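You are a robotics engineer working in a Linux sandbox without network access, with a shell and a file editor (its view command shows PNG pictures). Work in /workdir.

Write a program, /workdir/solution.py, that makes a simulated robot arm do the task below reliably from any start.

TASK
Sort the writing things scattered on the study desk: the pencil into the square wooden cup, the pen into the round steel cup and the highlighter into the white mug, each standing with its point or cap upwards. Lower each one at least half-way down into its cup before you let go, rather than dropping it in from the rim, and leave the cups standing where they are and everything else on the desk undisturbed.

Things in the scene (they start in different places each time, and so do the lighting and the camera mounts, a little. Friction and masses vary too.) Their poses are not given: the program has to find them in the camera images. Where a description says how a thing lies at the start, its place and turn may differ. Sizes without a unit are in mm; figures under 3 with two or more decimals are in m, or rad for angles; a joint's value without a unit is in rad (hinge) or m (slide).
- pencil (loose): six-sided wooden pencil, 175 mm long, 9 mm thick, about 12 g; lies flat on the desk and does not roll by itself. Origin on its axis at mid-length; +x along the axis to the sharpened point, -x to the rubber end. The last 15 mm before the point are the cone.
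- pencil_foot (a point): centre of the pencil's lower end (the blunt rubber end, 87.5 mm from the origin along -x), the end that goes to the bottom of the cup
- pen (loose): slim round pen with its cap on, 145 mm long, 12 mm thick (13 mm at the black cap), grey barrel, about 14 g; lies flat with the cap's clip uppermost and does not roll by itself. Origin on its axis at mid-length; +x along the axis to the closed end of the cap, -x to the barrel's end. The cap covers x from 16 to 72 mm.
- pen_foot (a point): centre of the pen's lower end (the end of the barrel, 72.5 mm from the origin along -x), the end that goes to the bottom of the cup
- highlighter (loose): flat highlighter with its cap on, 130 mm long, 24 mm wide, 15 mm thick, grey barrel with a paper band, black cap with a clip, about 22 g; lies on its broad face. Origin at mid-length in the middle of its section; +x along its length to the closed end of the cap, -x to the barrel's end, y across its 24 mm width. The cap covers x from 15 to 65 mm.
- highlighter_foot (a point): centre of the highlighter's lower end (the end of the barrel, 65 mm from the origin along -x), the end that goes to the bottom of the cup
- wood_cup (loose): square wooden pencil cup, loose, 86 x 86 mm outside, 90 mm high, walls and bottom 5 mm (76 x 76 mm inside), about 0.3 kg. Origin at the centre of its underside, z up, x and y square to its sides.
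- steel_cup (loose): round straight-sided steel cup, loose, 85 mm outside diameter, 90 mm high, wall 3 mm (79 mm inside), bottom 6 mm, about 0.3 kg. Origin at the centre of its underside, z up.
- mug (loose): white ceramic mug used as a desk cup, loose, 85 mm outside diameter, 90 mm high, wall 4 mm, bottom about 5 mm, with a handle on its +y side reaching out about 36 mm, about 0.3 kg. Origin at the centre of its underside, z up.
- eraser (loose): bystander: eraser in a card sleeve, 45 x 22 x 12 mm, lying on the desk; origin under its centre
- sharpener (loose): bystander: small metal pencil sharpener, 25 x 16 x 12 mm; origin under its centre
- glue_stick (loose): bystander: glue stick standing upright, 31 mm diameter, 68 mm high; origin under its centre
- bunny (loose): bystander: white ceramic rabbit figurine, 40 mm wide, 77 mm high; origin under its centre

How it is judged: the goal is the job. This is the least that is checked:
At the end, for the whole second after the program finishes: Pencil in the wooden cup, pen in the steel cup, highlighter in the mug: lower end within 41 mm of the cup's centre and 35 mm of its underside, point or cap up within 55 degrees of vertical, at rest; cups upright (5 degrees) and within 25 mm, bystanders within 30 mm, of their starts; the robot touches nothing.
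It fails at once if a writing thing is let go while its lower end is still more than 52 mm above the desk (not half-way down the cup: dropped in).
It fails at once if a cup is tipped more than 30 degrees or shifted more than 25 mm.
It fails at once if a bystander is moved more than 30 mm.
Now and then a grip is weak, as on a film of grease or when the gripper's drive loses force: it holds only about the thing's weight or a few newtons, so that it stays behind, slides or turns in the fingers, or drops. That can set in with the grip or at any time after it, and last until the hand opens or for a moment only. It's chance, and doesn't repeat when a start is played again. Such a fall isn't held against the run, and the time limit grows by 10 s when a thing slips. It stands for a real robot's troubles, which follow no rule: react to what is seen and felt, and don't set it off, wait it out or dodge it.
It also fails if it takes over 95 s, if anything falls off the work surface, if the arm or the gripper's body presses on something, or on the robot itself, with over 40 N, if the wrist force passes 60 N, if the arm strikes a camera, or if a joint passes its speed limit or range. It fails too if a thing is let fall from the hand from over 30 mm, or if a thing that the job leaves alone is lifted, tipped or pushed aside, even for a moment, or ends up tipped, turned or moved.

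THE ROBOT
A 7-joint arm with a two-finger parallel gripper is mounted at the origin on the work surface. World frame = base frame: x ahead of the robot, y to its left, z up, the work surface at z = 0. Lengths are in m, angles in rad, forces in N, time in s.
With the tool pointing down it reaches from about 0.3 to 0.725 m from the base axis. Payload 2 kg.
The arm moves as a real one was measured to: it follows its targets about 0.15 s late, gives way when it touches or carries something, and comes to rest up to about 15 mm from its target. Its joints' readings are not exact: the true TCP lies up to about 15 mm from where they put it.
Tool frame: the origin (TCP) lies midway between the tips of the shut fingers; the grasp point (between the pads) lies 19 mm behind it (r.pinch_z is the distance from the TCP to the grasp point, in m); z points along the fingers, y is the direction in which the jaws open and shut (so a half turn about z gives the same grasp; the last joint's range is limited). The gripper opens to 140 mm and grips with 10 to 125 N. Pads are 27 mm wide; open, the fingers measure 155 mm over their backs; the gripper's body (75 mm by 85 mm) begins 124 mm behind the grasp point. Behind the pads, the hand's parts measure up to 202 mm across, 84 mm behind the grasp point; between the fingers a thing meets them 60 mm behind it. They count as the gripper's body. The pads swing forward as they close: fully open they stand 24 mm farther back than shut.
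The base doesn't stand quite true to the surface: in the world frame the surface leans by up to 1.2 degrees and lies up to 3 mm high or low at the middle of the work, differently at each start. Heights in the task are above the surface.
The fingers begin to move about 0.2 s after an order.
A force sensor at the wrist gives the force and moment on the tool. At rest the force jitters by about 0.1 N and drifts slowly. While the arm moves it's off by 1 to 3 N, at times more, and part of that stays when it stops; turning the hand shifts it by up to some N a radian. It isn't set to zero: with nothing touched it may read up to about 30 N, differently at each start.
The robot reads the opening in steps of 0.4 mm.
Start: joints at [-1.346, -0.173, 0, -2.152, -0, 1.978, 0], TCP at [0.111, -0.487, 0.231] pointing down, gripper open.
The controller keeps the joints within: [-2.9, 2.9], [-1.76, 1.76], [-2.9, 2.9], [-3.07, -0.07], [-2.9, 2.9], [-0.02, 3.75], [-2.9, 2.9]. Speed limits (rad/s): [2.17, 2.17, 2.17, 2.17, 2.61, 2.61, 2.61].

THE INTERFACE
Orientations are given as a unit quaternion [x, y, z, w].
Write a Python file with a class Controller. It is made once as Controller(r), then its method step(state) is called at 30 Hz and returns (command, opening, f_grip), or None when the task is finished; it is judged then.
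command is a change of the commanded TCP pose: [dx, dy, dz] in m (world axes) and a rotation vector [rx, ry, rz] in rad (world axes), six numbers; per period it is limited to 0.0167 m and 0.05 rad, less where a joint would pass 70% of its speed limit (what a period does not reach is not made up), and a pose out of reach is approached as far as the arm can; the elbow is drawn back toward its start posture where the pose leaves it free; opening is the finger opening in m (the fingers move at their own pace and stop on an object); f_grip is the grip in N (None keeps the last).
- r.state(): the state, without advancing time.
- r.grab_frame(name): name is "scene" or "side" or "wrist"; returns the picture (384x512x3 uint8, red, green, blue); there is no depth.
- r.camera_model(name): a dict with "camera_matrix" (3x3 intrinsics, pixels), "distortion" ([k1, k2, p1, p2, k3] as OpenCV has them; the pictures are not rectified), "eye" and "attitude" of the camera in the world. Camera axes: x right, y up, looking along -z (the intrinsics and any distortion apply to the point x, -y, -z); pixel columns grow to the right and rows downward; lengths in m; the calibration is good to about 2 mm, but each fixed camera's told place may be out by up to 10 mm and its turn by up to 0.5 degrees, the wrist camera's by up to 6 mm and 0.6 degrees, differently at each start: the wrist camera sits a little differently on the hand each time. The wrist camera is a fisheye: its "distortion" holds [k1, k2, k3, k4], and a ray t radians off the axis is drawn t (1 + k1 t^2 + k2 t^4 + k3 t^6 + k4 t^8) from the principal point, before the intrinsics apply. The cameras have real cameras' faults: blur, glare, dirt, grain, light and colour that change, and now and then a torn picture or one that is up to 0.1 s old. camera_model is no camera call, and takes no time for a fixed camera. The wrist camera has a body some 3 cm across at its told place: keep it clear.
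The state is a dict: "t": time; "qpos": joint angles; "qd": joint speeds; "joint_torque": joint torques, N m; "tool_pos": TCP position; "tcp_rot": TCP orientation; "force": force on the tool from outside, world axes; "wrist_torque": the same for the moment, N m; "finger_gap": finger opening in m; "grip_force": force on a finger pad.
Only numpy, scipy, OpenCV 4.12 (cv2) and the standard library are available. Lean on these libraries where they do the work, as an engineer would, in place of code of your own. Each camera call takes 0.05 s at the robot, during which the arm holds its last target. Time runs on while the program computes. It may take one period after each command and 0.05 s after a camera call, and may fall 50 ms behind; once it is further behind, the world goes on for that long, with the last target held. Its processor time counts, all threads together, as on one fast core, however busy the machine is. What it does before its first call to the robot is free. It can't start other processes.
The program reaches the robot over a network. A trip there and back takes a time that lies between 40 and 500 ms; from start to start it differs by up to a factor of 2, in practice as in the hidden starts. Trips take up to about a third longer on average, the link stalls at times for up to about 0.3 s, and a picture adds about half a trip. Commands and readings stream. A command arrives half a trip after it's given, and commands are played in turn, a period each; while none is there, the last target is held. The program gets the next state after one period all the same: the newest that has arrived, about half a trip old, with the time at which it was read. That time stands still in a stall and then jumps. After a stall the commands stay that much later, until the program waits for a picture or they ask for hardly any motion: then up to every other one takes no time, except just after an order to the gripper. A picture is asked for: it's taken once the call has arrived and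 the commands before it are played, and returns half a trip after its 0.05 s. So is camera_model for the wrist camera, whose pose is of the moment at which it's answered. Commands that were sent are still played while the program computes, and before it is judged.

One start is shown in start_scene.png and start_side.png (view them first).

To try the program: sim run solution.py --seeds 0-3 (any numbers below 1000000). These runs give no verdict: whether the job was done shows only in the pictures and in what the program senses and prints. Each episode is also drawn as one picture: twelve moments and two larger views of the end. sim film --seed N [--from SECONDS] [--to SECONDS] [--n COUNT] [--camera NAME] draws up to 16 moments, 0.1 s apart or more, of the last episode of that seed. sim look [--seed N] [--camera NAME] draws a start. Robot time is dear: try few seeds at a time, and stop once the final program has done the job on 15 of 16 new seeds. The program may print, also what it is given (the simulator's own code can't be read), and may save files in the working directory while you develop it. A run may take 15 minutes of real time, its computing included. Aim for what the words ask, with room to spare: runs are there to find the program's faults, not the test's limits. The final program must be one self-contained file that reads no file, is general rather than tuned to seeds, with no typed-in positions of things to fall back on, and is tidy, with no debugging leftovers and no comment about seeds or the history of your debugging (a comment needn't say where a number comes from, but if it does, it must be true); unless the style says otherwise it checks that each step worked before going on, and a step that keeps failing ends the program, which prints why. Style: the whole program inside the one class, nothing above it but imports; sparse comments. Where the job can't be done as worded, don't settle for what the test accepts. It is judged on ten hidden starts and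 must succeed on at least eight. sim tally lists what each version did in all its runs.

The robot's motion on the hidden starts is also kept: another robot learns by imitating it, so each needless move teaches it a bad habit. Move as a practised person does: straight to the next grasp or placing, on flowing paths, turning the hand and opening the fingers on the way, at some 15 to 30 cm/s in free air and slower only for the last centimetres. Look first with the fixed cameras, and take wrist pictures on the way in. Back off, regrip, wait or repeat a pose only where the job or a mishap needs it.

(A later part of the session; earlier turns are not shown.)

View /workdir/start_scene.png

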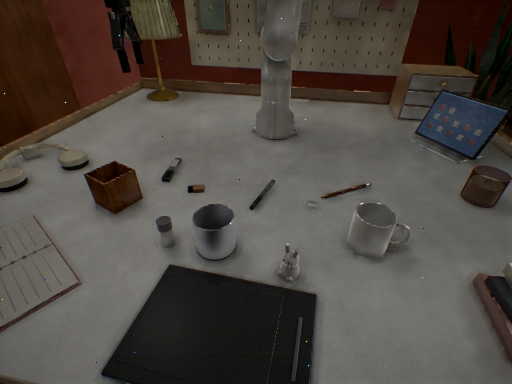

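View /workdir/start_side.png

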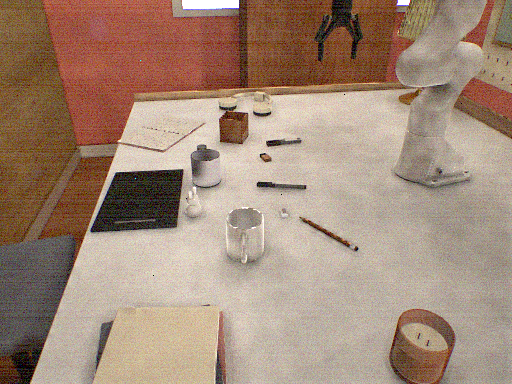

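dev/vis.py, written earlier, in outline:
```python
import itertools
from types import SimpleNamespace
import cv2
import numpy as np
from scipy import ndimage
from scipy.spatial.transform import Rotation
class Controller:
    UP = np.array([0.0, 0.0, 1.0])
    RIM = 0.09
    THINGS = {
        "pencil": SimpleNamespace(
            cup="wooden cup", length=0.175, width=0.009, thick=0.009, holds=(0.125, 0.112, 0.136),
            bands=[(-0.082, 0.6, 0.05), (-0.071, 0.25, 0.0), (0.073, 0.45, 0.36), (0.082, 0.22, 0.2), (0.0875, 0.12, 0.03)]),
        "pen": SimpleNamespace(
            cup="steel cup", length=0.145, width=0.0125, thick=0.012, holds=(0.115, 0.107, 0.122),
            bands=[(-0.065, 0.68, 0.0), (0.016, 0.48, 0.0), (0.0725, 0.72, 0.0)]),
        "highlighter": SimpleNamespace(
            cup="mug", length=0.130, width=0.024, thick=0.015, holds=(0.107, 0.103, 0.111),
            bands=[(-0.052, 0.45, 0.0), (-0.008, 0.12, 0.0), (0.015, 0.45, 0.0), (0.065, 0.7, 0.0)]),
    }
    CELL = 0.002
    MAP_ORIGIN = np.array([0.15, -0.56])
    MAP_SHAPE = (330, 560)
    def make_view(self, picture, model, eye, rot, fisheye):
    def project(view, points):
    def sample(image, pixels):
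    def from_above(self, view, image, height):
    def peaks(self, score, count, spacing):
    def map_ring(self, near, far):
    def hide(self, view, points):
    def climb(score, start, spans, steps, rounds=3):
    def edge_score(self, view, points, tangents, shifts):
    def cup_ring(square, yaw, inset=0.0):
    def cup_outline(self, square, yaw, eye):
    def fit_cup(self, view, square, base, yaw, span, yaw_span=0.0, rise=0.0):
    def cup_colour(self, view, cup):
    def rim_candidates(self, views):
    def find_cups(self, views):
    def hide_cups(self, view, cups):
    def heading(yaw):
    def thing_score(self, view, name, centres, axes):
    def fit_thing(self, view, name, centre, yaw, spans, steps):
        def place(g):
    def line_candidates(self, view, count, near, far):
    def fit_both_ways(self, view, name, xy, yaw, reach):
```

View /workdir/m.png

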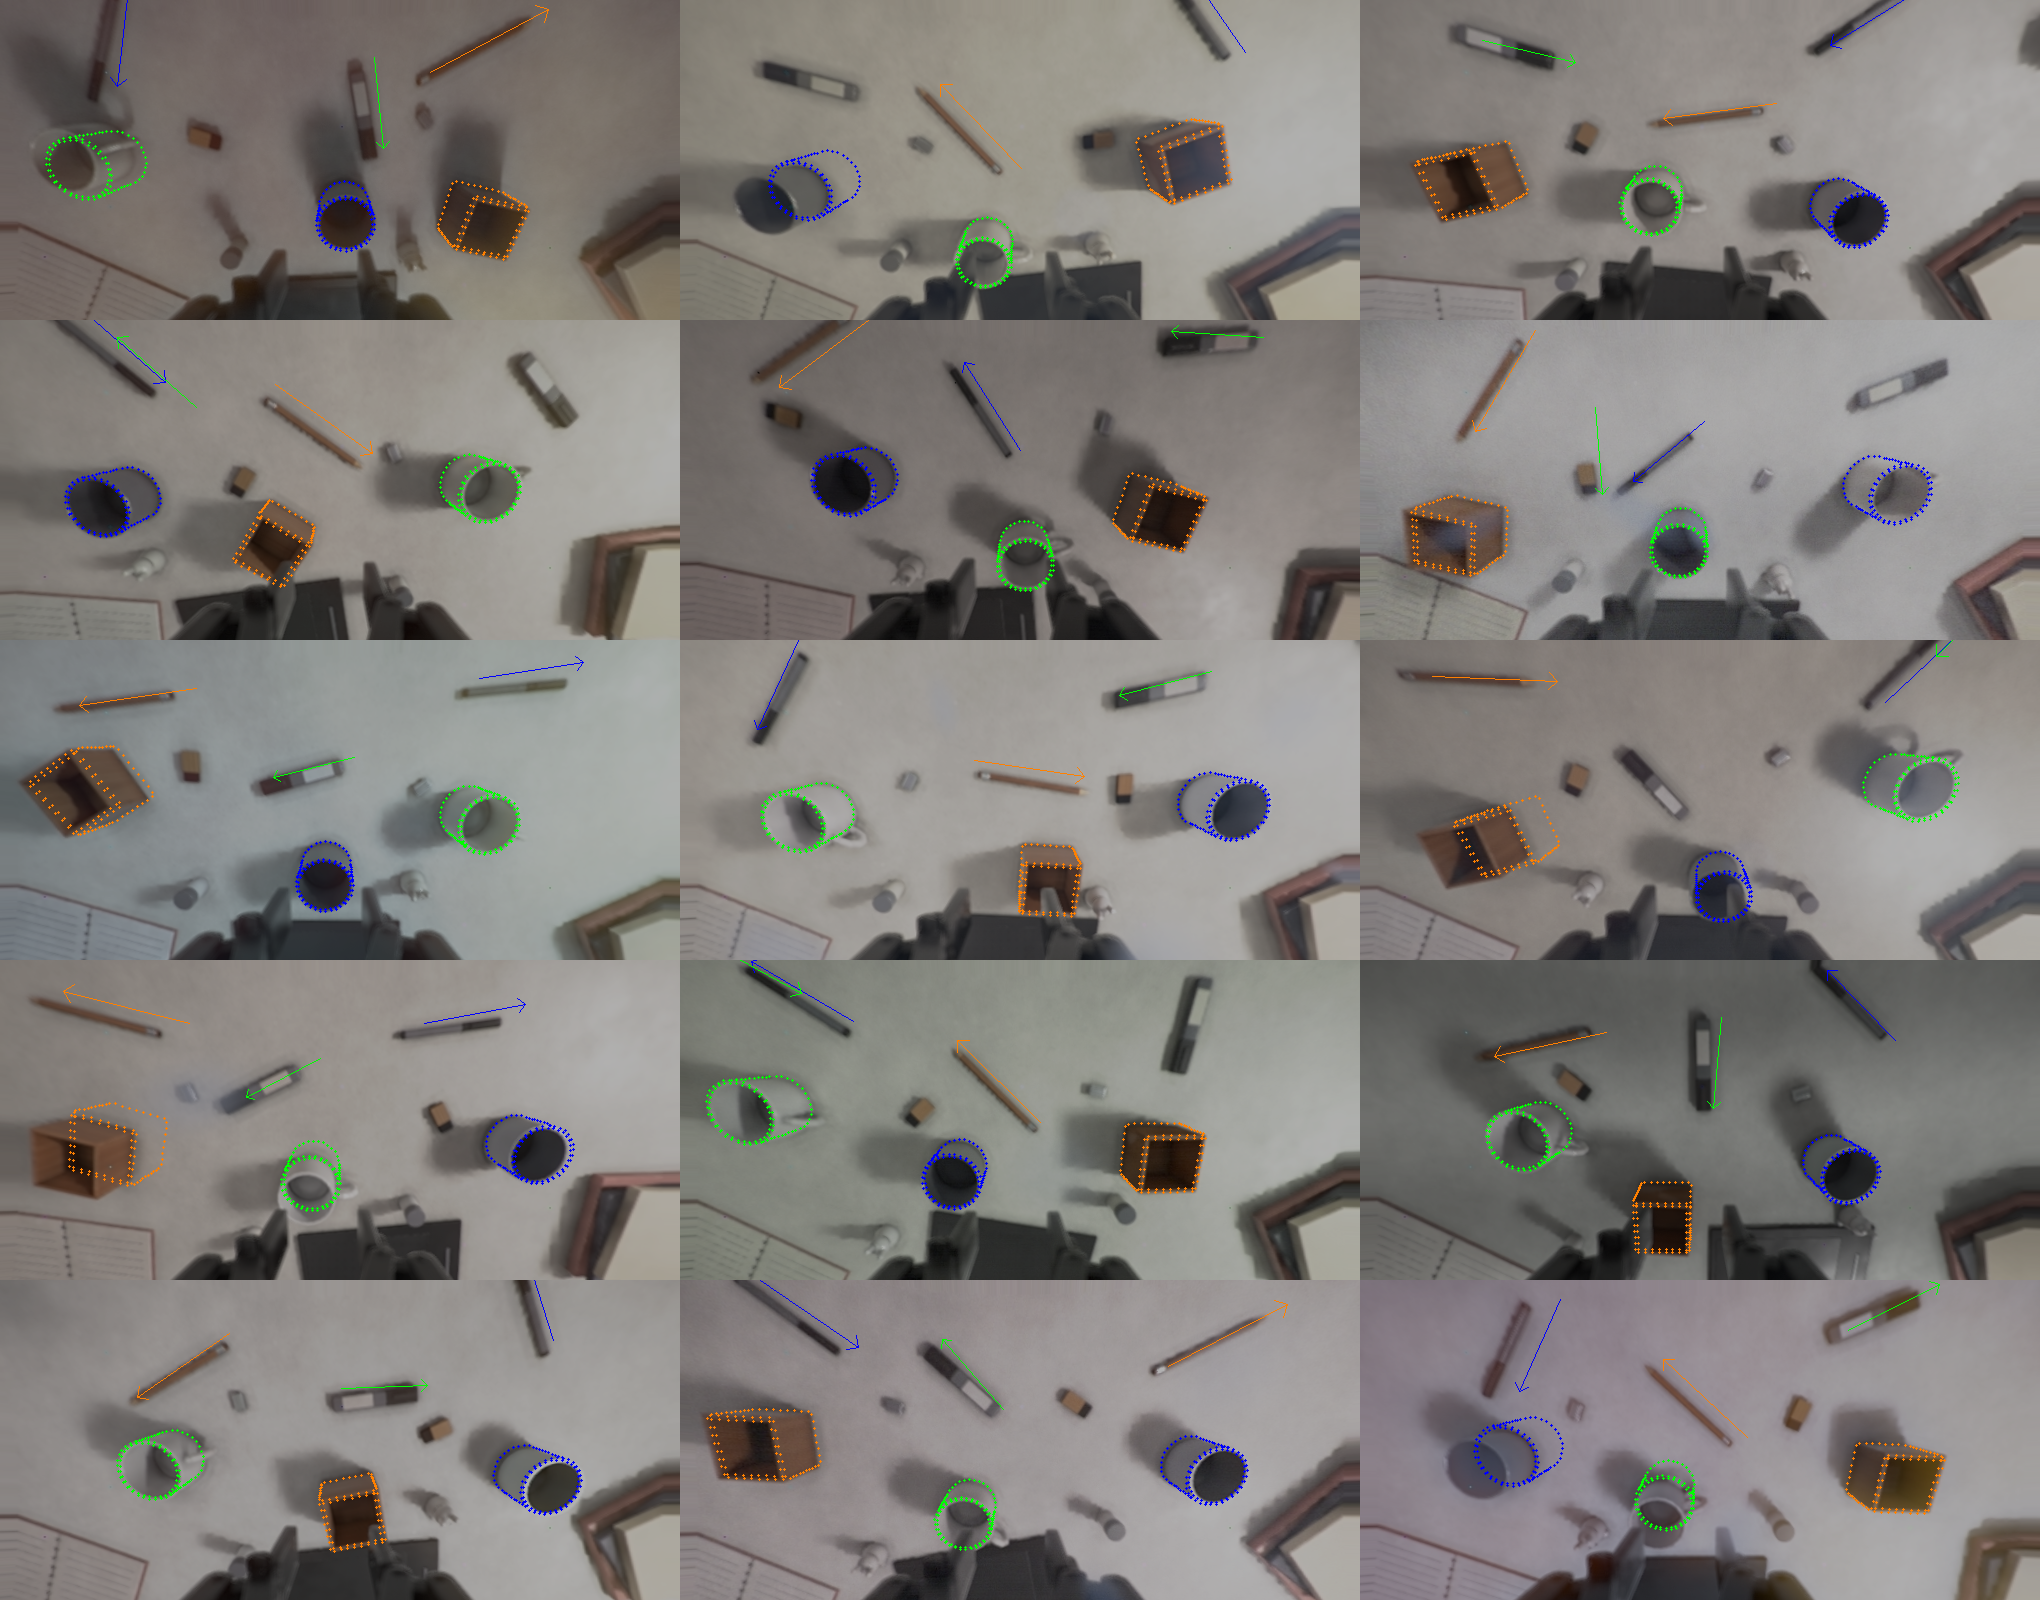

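```bash
cd /workdir; cat > dev/t2.py <<'E'
import sys,pickle,time; sys.path.insert(0,'dev')
from vis import *
np.set_printoptions(precision=2,suppress=True,linewidth=250)
C=Controller(); pat={}; prof={}
def mv(p): return C.make_view(p[1],p[2],p[2]['eye'],Rotation.from_quat(p[2]['attitude']).as_matrix(),p[0]=='wrist')
for i in range(16):
    P=pickle.load(open(f'dev/data/s{i}.pkl','rb'))[1]
    V=[mv(P[0]),mv(P[1])]; cups=C.find_cups(V)
    for k,v in enumerate(V): C.hide_cups(v,[c.fits[k] for c in cups.values()])
    th=C.find_things(V,list(C.THINGS)); W=mv(P[3])
    for n,t in th.items():
        if n[0]=='h' and i in (2,4,6,9,11): continue
        w=C.fit_thing(W,n,t.centre+[.012,-.022,0],t.yaw,(.024,.024,.12,0.012),(.006,.003,.04,.012))
        for k,(v,f) in enumerate(zip(V+[W],t.fits+[w])):
            s,u=np.meshgrid(np.arange(-.11,.11,.001),np.arange(-.025,.025,.001))
            px=C.project(v,f.centre+s[...,None]*C.heading(f.yaw)+u[...,None]*C.heading(f.yaw+np.pi/2))
            a=C.sample(v.rgb,px); pat.setdefault((n,k),[]).append(np.clip(a/np.median(a,(0,1))*180,0,255)[:,:,::-1])
            if f.score>.75 and C.sample(v.valid,px)[25].min()>.5: prof.setdefault((n,k),[]).append(C.sample(v.tint,px)[23:28].mean(0))
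cols=[np.vstack(v+[np.zeros((50,220,3))]*(16-len(v))) for v in pat.values()]
cv2.imwrite('m.png',np.hstack(cols))
print(np.arange(-96,96,4))
for k,v in prof.items():
    m=np.median(v,0)[14:206:4]; print(k,len(v)); print((m.T*100).round().astype(int)[:2 if k[0]=='pencil' else 1])
E
python3 dev/t2.py
```

View /workdir/m.png

```text
[-96 -92 -88 -84 -80 -76 -72 -68 -64 -60 -56 -52 -48 -44 -40 -36 -32 -28 -24 -20 -16 -12  -8  -4   0   4   8  12  16  20  24  28  32  36  40  44  48  52  56  60  64  68  72  76  80  84  88  92]
('pencil', 0) 10
[[-6  4 42 66 64 48 52 58 63 67 66 64 65 66 66 67 66 64 63 65 66 67 68 67 68 68 67 68 67 67 68 70 70 69 70 69 69 68 67 69 67 64 63 52 39 25 11 -4]
 [-1  3  9 10 10  4  6 15 23 25 25 25 26 26 26 26 26 26 26 26 26 26 26 27 26 26 26 26 26 26 26 26 27 27 27 27 27 28 28 27 28 27 24 20 16  9  2 -1]]
('pencil', 1) 14
[[-1 12 33 45 45 46 43 45 49 50 49 49 51 51 52 52 51 51 51 51 51 51 51 50 49 49 49 49 49 48 49 49 50 49 50 51 51 51 52 54 54 50 39 27 14 12  2 -1]
 [ 0  1  6 12  6  5  7 14 26 31 35 35 36 35 34 34 34 34 36 35 35 37 37 37 37 36 36 37 37 38 36 36 36 36 36 35 35 34 34 33 31 31 28 25 18  9  2 -1]]
('pencil', 2) 15
[[ 1  6 30 45 25 22 25 40 43 44 44 44 44 44 44 44 44 44 44 44 43 44 43 43 43 43 43 44 44 44 44 44 44 43 43 43 43 44 43 43 43 45 35 30 27 15  4  1]
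 [ 0  1  5  9  3  0  4 16 22 23 24 24 24 24 24 24 23 23 24 24 25 25 24 24 24 24 24 24 24 23 23 24 24 25 24 24 24 24 24 24 24 23 22 19 15  7  2  0]]
('pen', 0) 7
[[-4 -3 -1  0 10 39 60 65 64 65 64 62 63 64 62 62 61 63 62 62 62 61 61 60 59 59 60 62 68 78 84 87 86 85 84 83 82 82 82 82 80 80 60 20  2 -6 -8 -8]]
('pen', 1) 13
[[-1 -1  0  1  5 37 56 67 51 46 47 48 49 49 49 50 49 47 47 46 46 47 47 48 46 46 50 57 59 74 76 78 77 76 77 76 76 74 74 73 75 74 69 34  5  1  0  0]]
('pen', 2) 6
[[-1 -1 -1  0  2 12 37 60 55 43 38 38 37 37 37 38 38 38 37 38 37 38 37 37 37 38 38 37 42 59 64 65 65 64 63 62 60 58 55 53 53 52 37 14  6  1  0  0]]
('highlighter', 2) 7
[[-2 -1 -1 -1  0  4 11 25 35 41 38 27 21  7  4  3  3  2  2  1  0  0 12 31 37 39 39 46 62 63 64 66 66 66 66 66 65 62 64 57 40 31  8  5  1 -1 -2 -2]]
('highlighter', 0) 7
[[-5 -4 -5 -6 -4 -3  0 11 43 52 56 60 60 58 60 60 61 61 60 59 57 52 50 46 52 50 50 53 63 76 80 78 79 80 81 80 77 75 76 77 53 19  6  2 -1 -6 -8 -7]]
('highlighter', 1) 9
[[-2  0  0  2  6  9 15 24 35 33 35 38 40 40 16 15 13 27 34 35 32 31 34 35 37 39 40 46 47 62 70 74 74 74 73 71 74 74 74 74 50 14  0 -1  0  0 -2 -2]]
[ WARN:0@54.090] global loadsave.cpp:1063 imwrite_ Unsupported depth image for selected encoder is fallbacked to CV_8U.
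```

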